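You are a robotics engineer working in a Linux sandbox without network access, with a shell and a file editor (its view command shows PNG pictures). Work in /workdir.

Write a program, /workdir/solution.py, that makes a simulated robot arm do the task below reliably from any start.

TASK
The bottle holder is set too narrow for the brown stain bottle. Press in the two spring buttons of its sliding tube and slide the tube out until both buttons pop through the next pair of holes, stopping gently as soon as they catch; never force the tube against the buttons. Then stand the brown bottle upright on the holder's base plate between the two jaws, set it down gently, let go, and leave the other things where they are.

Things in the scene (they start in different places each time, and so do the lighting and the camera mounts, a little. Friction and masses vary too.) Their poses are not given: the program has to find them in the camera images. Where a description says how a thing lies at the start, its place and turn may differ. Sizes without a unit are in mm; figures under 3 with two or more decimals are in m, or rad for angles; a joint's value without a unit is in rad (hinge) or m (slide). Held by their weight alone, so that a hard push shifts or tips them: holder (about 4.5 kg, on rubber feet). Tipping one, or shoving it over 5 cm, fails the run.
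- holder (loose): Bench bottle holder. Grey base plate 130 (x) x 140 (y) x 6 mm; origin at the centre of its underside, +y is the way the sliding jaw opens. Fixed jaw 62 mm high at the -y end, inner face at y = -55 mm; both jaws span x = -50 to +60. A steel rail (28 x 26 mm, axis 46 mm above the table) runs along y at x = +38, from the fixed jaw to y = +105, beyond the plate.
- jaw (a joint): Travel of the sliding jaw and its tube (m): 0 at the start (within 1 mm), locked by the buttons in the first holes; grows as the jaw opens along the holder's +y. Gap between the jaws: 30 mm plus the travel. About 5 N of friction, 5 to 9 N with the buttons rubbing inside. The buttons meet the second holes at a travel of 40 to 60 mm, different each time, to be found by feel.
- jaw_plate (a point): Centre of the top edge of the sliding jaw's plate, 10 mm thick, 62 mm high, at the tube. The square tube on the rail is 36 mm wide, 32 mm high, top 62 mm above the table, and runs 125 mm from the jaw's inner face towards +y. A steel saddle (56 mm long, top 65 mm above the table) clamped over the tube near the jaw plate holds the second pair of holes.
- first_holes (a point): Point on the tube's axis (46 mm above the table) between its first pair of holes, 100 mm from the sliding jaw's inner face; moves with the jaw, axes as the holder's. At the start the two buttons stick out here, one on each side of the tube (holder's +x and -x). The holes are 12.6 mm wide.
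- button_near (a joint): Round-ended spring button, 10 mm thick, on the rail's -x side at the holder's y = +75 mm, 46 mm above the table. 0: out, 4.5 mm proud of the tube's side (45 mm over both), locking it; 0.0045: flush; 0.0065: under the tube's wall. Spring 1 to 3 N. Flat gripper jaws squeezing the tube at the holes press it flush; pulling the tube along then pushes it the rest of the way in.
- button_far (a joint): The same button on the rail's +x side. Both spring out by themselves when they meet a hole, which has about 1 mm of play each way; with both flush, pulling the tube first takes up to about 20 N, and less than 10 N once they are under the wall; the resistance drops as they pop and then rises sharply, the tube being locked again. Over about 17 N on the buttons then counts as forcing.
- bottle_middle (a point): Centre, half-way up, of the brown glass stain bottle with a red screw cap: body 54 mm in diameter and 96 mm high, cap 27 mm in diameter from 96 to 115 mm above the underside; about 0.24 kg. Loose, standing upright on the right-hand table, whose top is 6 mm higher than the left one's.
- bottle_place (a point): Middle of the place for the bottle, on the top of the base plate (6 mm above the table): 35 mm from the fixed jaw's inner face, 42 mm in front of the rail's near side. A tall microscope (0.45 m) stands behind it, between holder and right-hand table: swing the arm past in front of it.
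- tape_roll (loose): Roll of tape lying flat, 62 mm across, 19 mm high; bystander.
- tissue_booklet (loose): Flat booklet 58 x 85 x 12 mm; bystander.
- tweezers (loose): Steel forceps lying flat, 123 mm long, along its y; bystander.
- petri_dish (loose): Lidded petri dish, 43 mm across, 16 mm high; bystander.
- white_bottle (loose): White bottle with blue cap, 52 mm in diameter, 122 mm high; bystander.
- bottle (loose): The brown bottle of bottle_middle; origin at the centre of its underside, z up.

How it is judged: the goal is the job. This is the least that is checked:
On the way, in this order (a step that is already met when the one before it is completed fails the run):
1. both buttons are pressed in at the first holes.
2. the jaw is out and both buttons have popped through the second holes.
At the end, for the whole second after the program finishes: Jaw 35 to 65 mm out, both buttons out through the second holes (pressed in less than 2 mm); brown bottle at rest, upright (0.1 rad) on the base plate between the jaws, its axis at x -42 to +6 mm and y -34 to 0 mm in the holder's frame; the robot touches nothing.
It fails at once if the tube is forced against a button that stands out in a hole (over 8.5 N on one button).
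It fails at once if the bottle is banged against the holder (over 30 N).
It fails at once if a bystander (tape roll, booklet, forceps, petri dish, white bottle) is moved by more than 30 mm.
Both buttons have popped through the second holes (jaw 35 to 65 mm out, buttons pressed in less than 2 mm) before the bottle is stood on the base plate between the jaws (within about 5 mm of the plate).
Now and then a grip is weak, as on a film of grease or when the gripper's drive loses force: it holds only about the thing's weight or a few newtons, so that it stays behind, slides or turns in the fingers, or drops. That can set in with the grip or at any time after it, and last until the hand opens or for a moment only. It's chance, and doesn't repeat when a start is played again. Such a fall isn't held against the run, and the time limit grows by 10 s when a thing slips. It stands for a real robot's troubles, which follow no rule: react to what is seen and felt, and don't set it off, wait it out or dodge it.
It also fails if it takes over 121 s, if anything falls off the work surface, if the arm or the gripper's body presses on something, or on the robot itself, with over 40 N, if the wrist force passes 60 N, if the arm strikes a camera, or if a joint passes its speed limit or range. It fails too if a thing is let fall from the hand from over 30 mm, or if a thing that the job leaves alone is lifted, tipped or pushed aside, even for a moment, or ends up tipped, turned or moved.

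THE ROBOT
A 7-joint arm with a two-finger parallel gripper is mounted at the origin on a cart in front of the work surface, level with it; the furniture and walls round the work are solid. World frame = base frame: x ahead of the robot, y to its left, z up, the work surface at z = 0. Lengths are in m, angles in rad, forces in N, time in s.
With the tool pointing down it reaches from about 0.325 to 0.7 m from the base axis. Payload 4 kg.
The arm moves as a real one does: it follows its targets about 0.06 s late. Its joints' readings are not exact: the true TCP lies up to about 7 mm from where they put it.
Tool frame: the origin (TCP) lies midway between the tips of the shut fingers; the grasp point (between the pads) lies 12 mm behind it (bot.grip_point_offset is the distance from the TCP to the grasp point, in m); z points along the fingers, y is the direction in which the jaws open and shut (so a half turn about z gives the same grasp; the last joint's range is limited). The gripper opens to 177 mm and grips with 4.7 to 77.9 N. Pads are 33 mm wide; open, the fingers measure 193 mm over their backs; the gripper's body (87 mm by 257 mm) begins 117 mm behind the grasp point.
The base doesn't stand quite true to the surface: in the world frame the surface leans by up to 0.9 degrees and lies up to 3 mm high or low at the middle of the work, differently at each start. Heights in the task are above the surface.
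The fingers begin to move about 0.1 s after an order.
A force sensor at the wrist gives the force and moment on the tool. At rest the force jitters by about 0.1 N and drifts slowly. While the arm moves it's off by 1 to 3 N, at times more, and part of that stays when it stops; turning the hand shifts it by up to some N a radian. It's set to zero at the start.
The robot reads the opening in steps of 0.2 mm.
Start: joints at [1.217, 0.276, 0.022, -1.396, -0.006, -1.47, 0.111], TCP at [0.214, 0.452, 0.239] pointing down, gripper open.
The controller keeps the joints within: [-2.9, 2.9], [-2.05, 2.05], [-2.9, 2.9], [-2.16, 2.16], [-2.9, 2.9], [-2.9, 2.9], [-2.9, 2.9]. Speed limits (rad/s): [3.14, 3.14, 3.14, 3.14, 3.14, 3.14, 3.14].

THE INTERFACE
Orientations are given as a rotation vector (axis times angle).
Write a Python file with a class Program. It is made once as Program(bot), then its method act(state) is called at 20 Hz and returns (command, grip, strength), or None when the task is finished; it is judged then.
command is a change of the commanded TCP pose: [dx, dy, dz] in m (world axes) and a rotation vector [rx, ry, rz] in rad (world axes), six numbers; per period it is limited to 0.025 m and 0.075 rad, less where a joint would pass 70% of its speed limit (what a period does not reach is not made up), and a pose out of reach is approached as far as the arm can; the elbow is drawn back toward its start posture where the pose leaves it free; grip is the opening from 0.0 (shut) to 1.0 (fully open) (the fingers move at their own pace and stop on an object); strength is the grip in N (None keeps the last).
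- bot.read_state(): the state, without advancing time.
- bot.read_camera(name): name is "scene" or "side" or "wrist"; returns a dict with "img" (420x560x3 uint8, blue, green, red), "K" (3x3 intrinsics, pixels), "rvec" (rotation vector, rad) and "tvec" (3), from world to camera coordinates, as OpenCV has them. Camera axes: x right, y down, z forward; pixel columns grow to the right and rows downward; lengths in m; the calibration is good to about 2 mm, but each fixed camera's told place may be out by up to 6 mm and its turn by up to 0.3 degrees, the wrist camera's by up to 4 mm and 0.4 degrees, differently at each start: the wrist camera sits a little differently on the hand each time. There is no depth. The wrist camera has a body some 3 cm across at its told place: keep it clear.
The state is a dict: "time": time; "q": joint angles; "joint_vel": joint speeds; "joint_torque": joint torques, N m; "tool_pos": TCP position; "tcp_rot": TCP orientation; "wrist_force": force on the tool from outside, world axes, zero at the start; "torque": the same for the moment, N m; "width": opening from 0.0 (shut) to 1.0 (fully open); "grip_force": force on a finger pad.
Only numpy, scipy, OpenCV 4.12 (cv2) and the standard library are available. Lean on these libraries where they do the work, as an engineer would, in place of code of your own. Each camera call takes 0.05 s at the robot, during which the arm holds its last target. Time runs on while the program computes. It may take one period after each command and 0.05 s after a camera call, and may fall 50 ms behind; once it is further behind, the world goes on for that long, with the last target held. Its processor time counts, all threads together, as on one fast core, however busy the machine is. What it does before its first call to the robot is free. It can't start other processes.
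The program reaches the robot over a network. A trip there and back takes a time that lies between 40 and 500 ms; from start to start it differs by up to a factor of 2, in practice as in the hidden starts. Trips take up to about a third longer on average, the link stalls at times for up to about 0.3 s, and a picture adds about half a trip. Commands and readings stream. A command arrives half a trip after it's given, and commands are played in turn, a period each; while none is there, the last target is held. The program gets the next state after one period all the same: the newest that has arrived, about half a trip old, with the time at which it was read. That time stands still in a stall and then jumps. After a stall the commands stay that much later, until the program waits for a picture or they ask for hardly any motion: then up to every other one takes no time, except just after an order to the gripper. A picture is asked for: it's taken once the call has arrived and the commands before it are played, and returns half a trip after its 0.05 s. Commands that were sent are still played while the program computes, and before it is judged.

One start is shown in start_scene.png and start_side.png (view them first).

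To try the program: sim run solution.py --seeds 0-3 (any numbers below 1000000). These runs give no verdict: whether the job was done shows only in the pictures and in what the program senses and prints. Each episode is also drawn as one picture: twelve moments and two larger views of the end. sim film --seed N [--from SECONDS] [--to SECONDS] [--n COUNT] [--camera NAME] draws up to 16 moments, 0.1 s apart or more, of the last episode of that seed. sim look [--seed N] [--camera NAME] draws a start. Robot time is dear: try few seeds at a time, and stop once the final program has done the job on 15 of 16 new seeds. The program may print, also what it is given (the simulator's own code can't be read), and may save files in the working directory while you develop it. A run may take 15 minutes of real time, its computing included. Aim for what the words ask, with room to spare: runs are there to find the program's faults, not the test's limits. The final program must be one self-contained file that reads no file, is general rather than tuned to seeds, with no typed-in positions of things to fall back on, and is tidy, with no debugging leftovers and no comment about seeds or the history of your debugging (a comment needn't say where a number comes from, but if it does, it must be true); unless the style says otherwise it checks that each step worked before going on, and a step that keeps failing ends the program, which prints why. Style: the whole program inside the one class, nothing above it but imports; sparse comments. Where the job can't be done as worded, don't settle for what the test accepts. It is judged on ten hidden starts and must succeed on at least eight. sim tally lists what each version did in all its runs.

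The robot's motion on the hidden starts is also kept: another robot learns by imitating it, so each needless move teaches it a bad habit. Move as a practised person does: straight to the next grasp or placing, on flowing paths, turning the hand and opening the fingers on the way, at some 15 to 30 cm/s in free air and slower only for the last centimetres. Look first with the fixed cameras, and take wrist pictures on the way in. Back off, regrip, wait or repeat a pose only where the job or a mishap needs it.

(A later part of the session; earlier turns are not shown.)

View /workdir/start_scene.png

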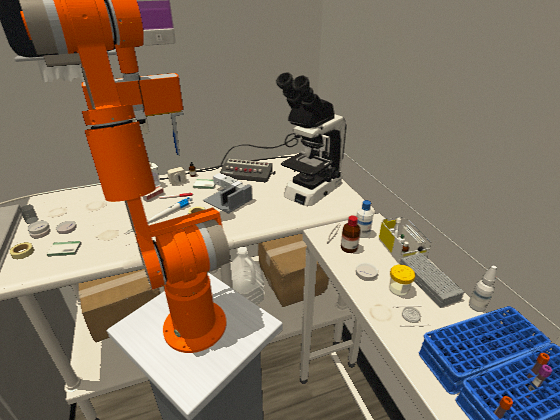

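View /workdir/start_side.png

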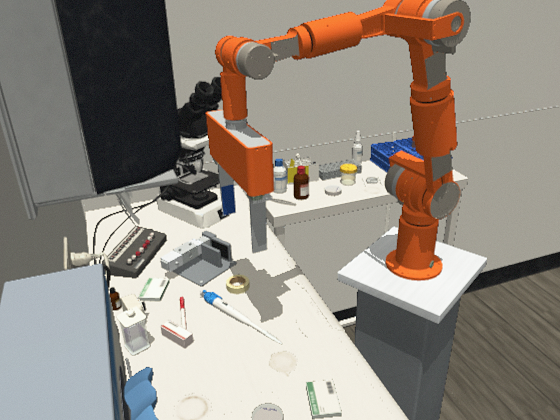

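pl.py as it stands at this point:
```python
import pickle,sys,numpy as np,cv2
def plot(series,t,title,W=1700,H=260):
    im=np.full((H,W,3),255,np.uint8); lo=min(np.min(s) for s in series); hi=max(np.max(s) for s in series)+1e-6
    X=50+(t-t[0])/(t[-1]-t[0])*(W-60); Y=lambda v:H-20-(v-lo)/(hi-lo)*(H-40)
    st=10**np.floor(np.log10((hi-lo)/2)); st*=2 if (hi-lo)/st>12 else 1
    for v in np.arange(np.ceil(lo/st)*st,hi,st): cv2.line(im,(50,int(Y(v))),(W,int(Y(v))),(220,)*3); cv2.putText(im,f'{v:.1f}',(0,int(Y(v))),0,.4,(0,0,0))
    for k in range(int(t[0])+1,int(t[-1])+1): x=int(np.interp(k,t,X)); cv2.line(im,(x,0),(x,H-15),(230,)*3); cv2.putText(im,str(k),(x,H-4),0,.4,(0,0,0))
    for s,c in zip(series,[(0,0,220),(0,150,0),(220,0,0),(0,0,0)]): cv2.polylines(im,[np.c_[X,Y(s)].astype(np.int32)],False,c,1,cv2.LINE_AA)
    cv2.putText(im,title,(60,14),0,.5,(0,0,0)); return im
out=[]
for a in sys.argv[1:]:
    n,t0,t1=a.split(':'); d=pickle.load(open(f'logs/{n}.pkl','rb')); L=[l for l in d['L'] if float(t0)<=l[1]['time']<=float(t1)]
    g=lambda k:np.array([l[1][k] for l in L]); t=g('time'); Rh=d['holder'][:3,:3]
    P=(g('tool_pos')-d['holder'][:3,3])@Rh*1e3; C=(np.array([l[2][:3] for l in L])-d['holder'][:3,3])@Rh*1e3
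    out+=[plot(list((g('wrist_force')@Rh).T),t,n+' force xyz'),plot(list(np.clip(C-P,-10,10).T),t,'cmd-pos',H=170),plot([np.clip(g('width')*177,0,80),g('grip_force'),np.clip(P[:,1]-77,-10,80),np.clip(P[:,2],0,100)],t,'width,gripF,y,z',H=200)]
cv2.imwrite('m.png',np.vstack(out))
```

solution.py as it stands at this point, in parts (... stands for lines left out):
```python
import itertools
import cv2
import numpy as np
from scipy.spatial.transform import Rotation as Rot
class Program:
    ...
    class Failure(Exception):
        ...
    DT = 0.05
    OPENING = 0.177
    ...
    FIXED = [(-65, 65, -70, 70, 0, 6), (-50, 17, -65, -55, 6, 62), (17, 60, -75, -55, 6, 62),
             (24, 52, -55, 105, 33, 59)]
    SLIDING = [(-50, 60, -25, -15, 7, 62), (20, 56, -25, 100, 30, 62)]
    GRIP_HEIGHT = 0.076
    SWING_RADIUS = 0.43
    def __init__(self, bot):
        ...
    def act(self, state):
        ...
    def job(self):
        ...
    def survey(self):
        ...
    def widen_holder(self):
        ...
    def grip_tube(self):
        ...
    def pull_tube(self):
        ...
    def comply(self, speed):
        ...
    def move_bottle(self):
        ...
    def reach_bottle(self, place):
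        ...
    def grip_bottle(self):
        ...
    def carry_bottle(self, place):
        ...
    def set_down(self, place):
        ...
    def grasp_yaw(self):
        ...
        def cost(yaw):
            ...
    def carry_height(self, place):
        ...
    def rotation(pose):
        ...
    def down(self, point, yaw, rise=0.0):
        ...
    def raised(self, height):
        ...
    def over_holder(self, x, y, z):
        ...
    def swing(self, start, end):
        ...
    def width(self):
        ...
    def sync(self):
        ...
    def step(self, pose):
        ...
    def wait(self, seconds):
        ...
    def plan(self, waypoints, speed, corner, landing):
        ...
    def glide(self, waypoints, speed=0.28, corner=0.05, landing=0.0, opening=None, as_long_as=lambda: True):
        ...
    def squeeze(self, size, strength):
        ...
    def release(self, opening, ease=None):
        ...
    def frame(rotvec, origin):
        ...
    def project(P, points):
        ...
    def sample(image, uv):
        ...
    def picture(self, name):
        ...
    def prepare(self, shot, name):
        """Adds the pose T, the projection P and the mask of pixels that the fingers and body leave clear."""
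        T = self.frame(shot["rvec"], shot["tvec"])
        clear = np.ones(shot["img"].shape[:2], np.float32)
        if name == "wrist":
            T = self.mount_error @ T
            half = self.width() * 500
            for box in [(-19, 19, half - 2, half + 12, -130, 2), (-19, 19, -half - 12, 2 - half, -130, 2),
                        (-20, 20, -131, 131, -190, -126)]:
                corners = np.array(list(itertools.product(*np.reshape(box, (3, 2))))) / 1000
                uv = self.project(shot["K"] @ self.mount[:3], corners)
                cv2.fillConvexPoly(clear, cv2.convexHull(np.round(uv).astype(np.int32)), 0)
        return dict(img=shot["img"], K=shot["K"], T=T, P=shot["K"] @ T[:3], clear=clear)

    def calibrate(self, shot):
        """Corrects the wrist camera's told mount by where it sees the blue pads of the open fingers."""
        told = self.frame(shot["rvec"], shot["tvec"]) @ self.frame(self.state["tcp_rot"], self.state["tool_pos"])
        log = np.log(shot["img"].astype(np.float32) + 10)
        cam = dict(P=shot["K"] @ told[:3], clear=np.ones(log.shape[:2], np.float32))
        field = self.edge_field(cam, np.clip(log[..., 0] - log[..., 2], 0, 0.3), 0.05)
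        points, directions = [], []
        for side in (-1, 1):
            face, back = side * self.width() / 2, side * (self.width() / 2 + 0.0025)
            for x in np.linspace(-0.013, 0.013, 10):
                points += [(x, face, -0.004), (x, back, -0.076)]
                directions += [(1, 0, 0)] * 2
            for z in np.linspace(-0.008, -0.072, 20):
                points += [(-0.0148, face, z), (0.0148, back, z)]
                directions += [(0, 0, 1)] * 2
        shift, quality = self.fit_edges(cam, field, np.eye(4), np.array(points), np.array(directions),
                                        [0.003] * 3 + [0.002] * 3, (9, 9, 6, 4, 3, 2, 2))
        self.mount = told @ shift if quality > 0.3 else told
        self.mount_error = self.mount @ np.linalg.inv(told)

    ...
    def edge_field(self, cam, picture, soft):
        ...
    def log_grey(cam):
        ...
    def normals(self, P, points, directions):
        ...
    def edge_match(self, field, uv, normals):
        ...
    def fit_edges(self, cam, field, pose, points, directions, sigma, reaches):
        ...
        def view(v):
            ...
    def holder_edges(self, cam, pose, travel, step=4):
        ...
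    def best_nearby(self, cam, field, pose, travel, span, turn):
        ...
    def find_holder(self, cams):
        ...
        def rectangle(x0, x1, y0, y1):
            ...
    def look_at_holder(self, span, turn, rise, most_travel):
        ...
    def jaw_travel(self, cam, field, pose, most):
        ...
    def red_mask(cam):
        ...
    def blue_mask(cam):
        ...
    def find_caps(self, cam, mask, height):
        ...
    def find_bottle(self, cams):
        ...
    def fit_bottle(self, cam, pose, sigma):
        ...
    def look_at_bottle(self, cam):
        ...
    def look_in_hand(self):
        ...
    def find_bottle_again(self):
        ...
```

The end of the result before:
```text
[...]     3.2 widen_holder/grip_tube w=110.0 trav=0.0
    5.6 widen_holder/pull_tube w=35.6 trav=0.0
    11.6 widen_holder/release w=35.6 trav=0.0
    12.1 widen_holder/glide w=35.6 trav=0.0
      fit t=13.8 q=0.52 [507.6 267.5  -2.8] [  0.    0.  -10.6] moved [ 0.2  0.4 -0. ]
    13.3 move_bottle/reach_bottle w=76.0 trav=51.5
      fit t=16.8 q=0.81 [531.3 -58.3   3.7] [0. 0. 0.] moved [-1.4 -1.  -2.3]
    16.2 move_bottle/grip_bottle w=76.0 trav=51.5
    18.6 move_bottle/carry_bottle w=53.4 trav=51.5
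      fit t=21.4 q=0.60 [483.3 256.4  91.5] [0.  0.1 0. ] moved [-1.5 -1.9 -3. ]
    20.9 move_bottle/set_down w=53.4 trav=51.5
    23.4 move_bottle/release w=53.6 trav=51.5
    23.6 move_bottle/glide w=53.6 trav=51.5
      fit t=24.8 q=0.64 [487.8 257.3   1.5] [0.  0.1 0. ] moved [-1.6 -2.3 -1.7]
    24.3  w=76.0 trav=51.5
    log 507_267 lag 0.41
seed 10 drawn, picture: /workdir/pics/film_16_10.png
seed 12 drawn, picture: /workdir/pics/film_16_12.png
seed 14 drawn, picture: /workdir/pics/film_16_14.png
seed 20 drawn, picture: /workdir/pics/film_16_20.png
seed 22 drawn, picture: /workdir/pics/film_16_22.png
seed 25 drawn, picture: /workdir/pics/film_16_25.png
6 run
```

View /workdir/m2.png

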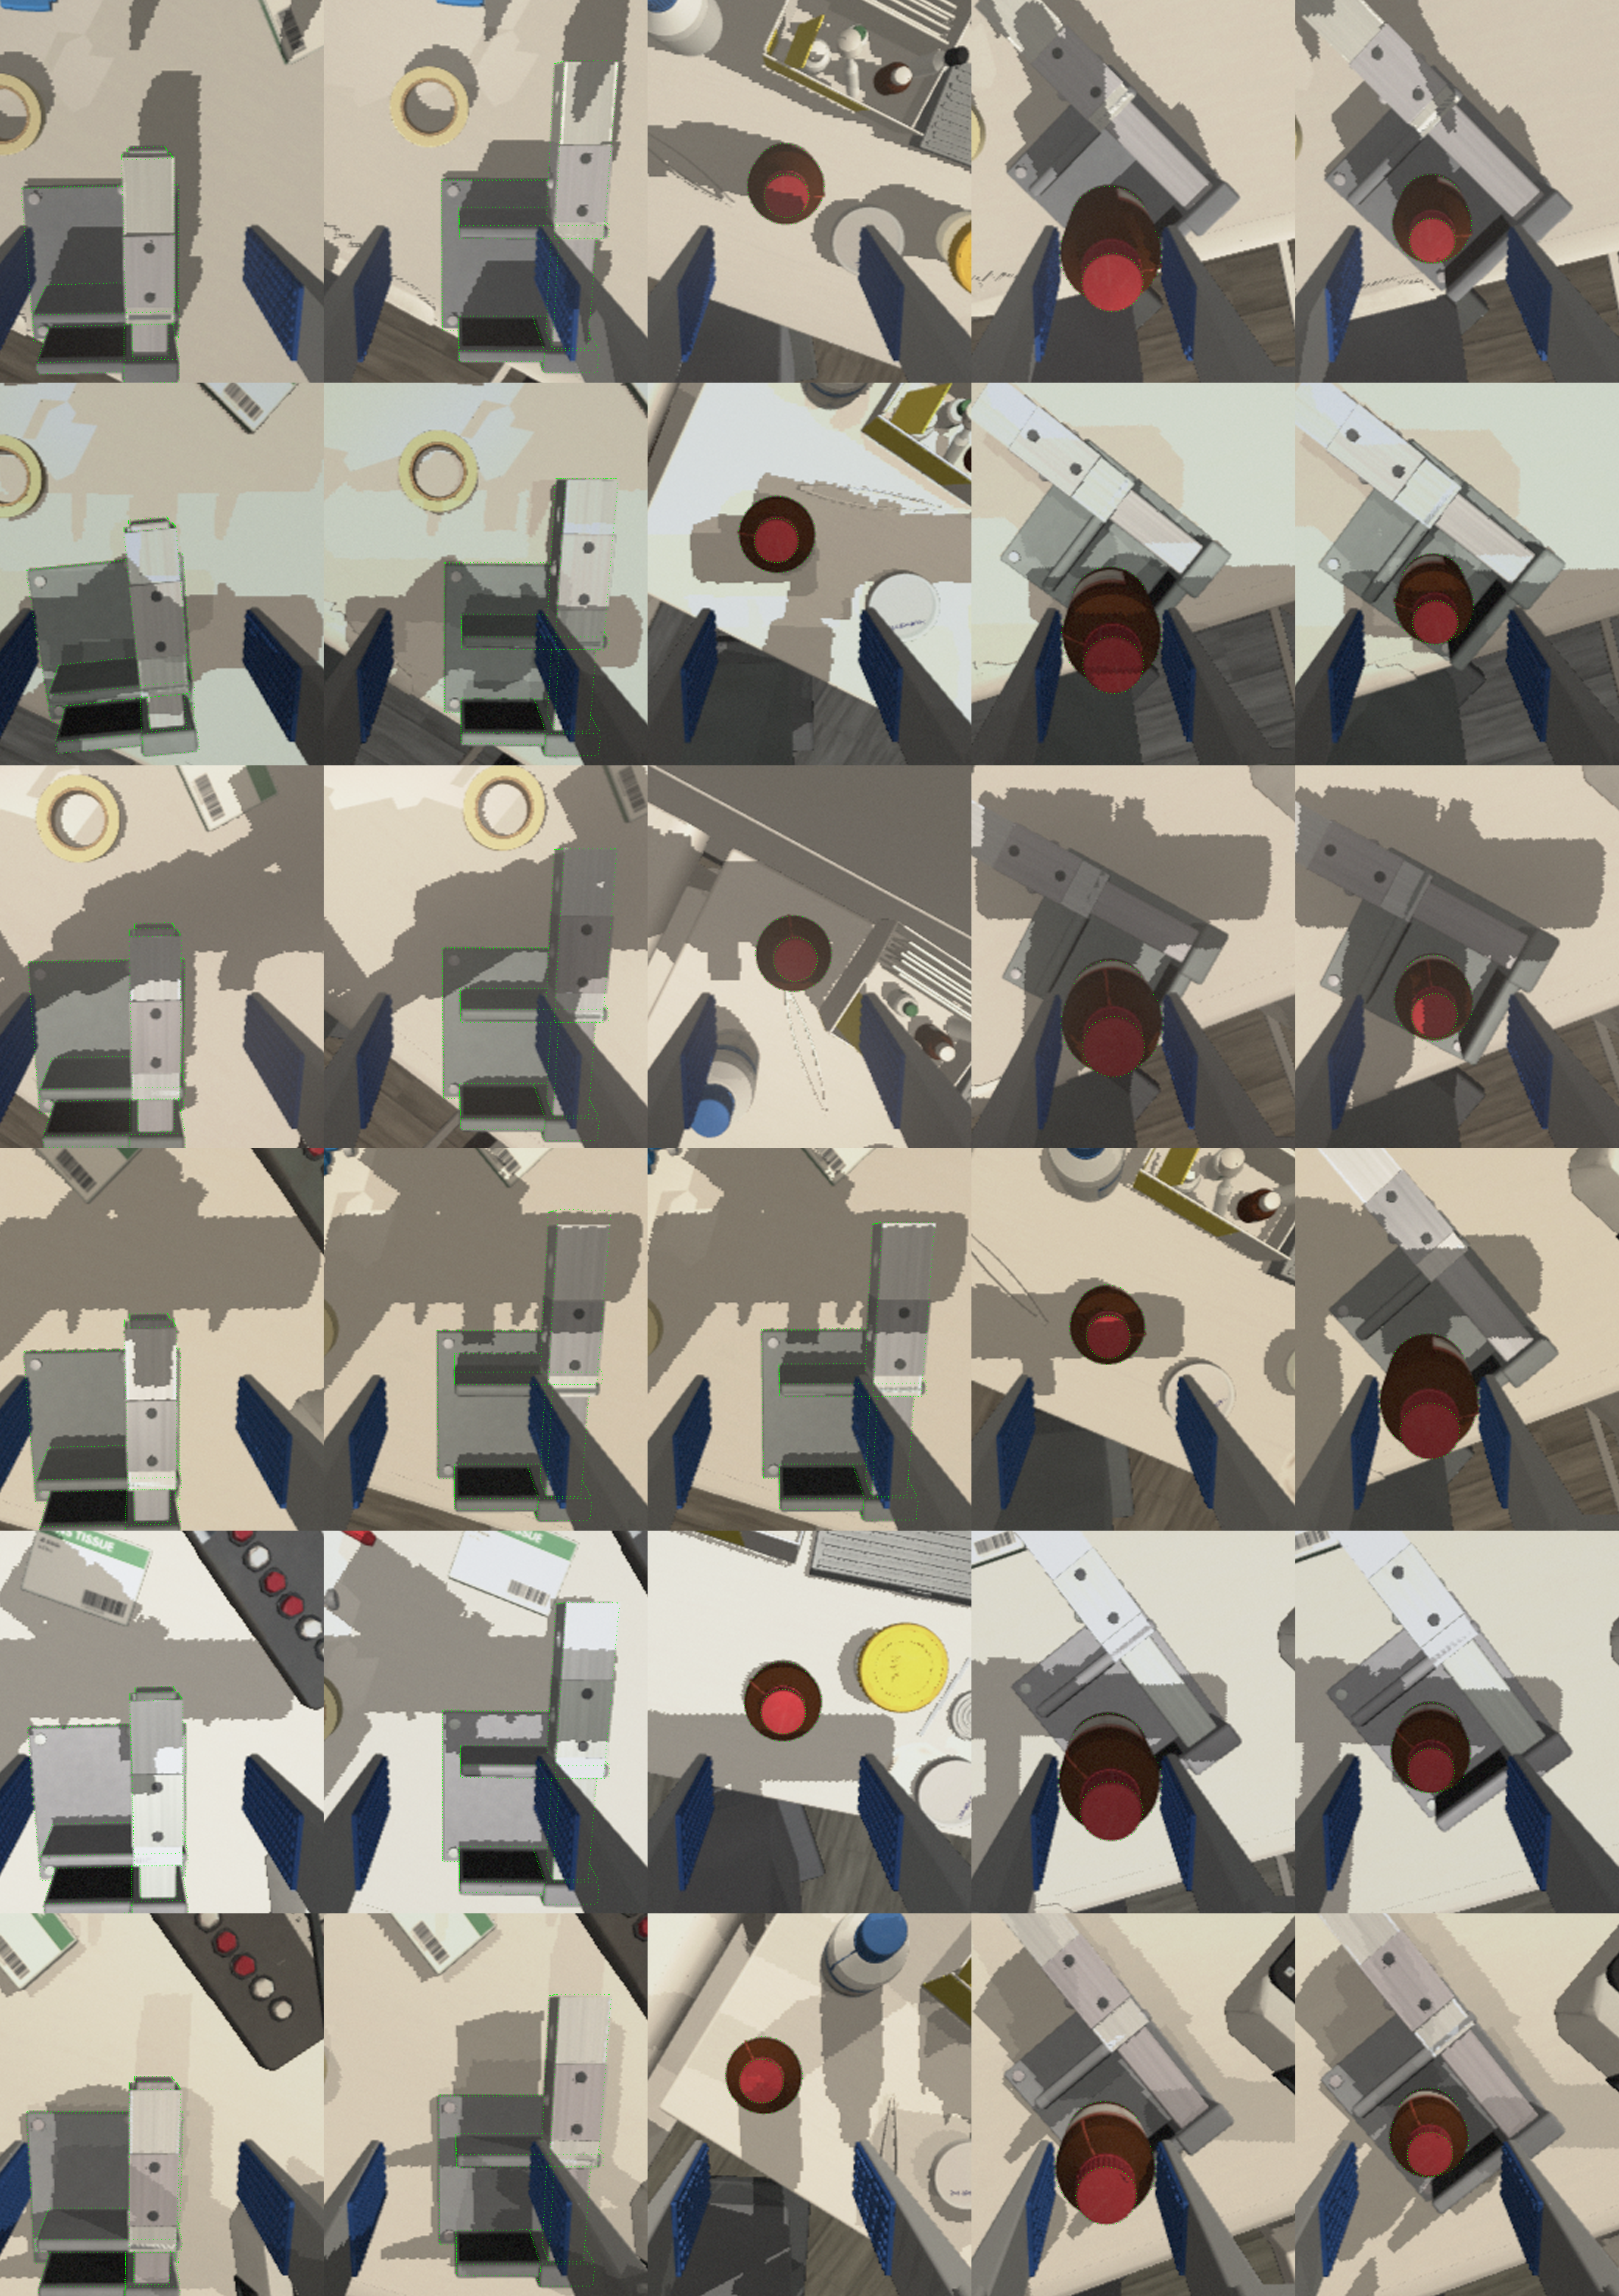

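```bash
cd /workdir; python3 pl.py 420_226:4:30 373_249:4:30 393_246:4:30; cat > t7.py <<'E'
import pickle,glob,numpy as np,cv2,solution
np.set_printoptions(precision=1,suppress=True,linewidth=200)
p=solution.Program(None); ims=[]
for f in sorted(glob.glob('logs/*')):
    d=pickle.load(open(f,'rb')); p.mount,p.mount_error=d['mount'],d['mount_error']; p.state=d['pics'][4][2]
    cam=p.prepare(d['pics'][4][1],'wrist'); pose=d['holder']; field=p.edge_field(cam,p.log_grey(cam),.03)
    L=[l for l in d['L'] if 'pull' in l[0] and l[1]['time']<p.state['time']]; felt=(L[-1][1]['tool_pos']-L[0][1]['tool_pos'])@pose[:3,1]
    T=np.arange(0,.07,.001); S=[]
    for t in T:
        pts,dr,sl=p.holder_edges(cam,pose,t,3); k=sl&(dr[:,1]==0); P=cam['P']@pose
        S.append(p.edge_match(field,p.project(P,pts[k])[None],p.normals(P,pts[k],dr[k])).sum())
    S=np.array(S); pk=[i for i in range(1,69) if S[i]>=S[i-1] and S[i]>=S[i+1]]; pk.sort(key=lambda i:-S[i])
    print(f,round(felt*1e3,1),[(i,round(float(S[i]),1)) for i in pk[:4]], 'old',p.jaw_travel(cam,field,pose,.068))
E
python3 t7.py; sim film --seed 14 --from 16 --to 21 --n 8 --camera scene
```

View /workdir/m.png

```text
logs/373_249.pkl 60.5 [(62, 58.3), (44, 16.3), (35, 10.4), (54, 7.1)] old 0.0615
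logs/393_246.pkl 42.3 [(41, 80.6), (49, 31.2), (57, 29.2), (34, 14.9)] old 0.041
logs/420_226.pkl 50.7 [(50, 63.1), (43, 19.9), (5, 17.6), (30, 15.9)] old 0.050499999999999996
logs/452_238.pkl 57.4 [(56, 79.4), (64, 71.3), (50, 22.4), (36, 15.3)] old 0.056
logs/483_291.pkl 57.3 [(56, 79.1), (25, 25.7), (68, 23.9), (50, 23.5)] old 0.0565
logs/507_267.pkl 51.2 [(51, 57.2), (61, 29.3), (66, 19.8), (43, 8.9)] old 0.0515
picture: /workdir/pics/part_0_14.png
```

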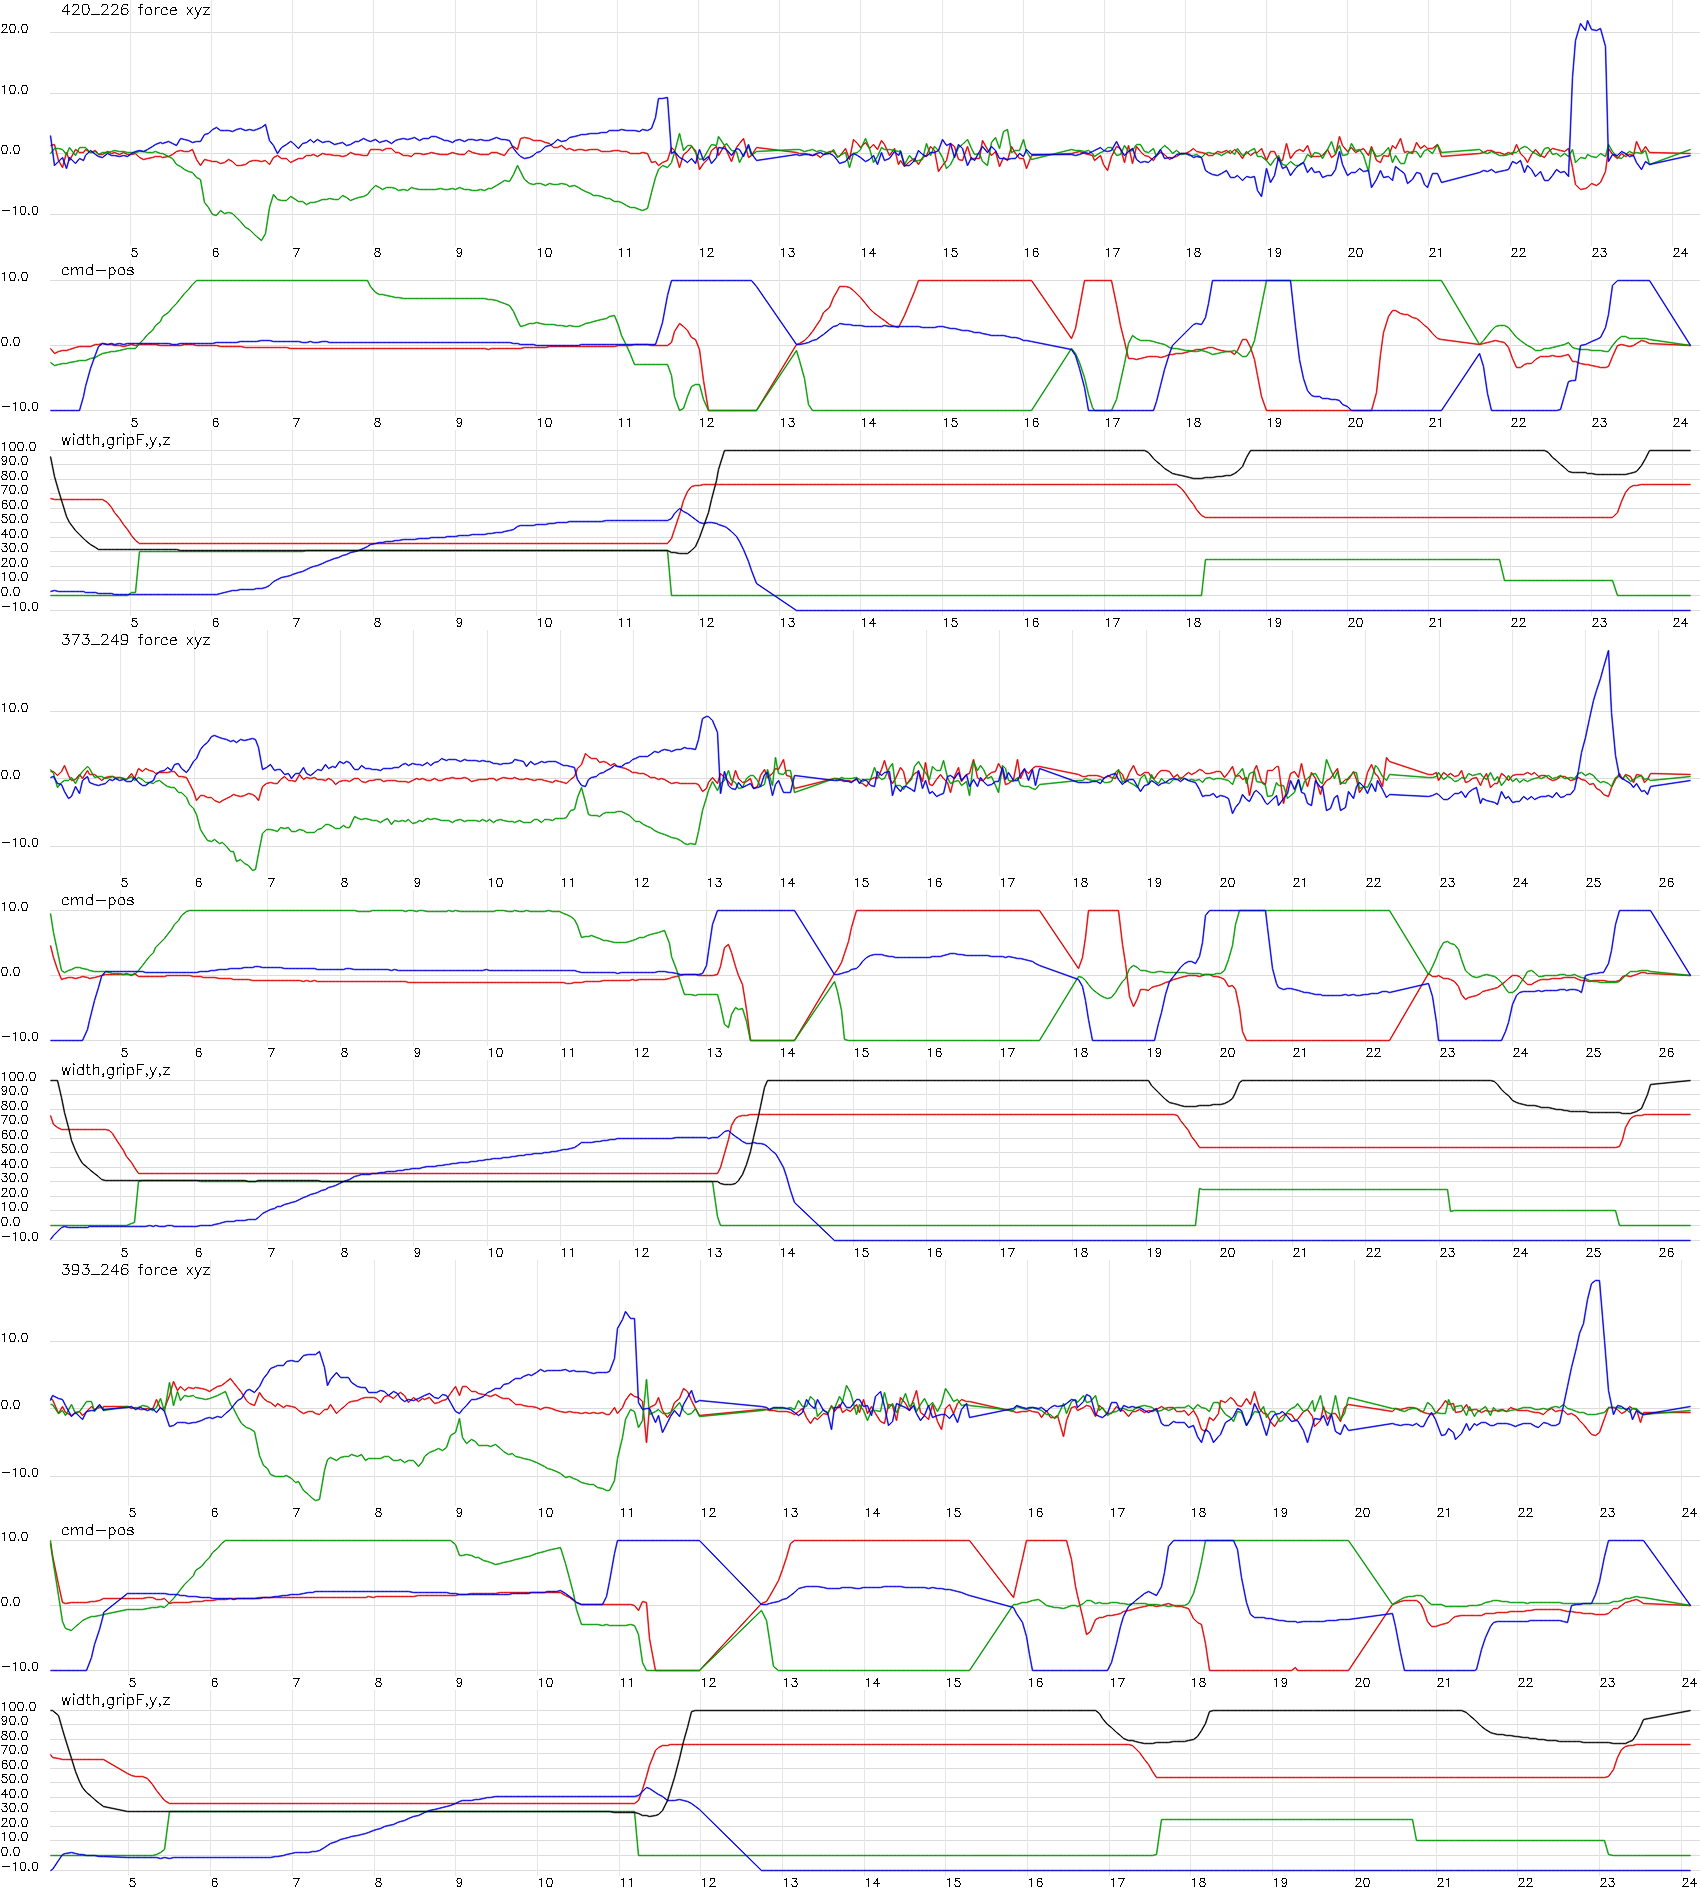

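View /workdir/pics/part_0_14.png

View /workdir/pics/film_10_24.png

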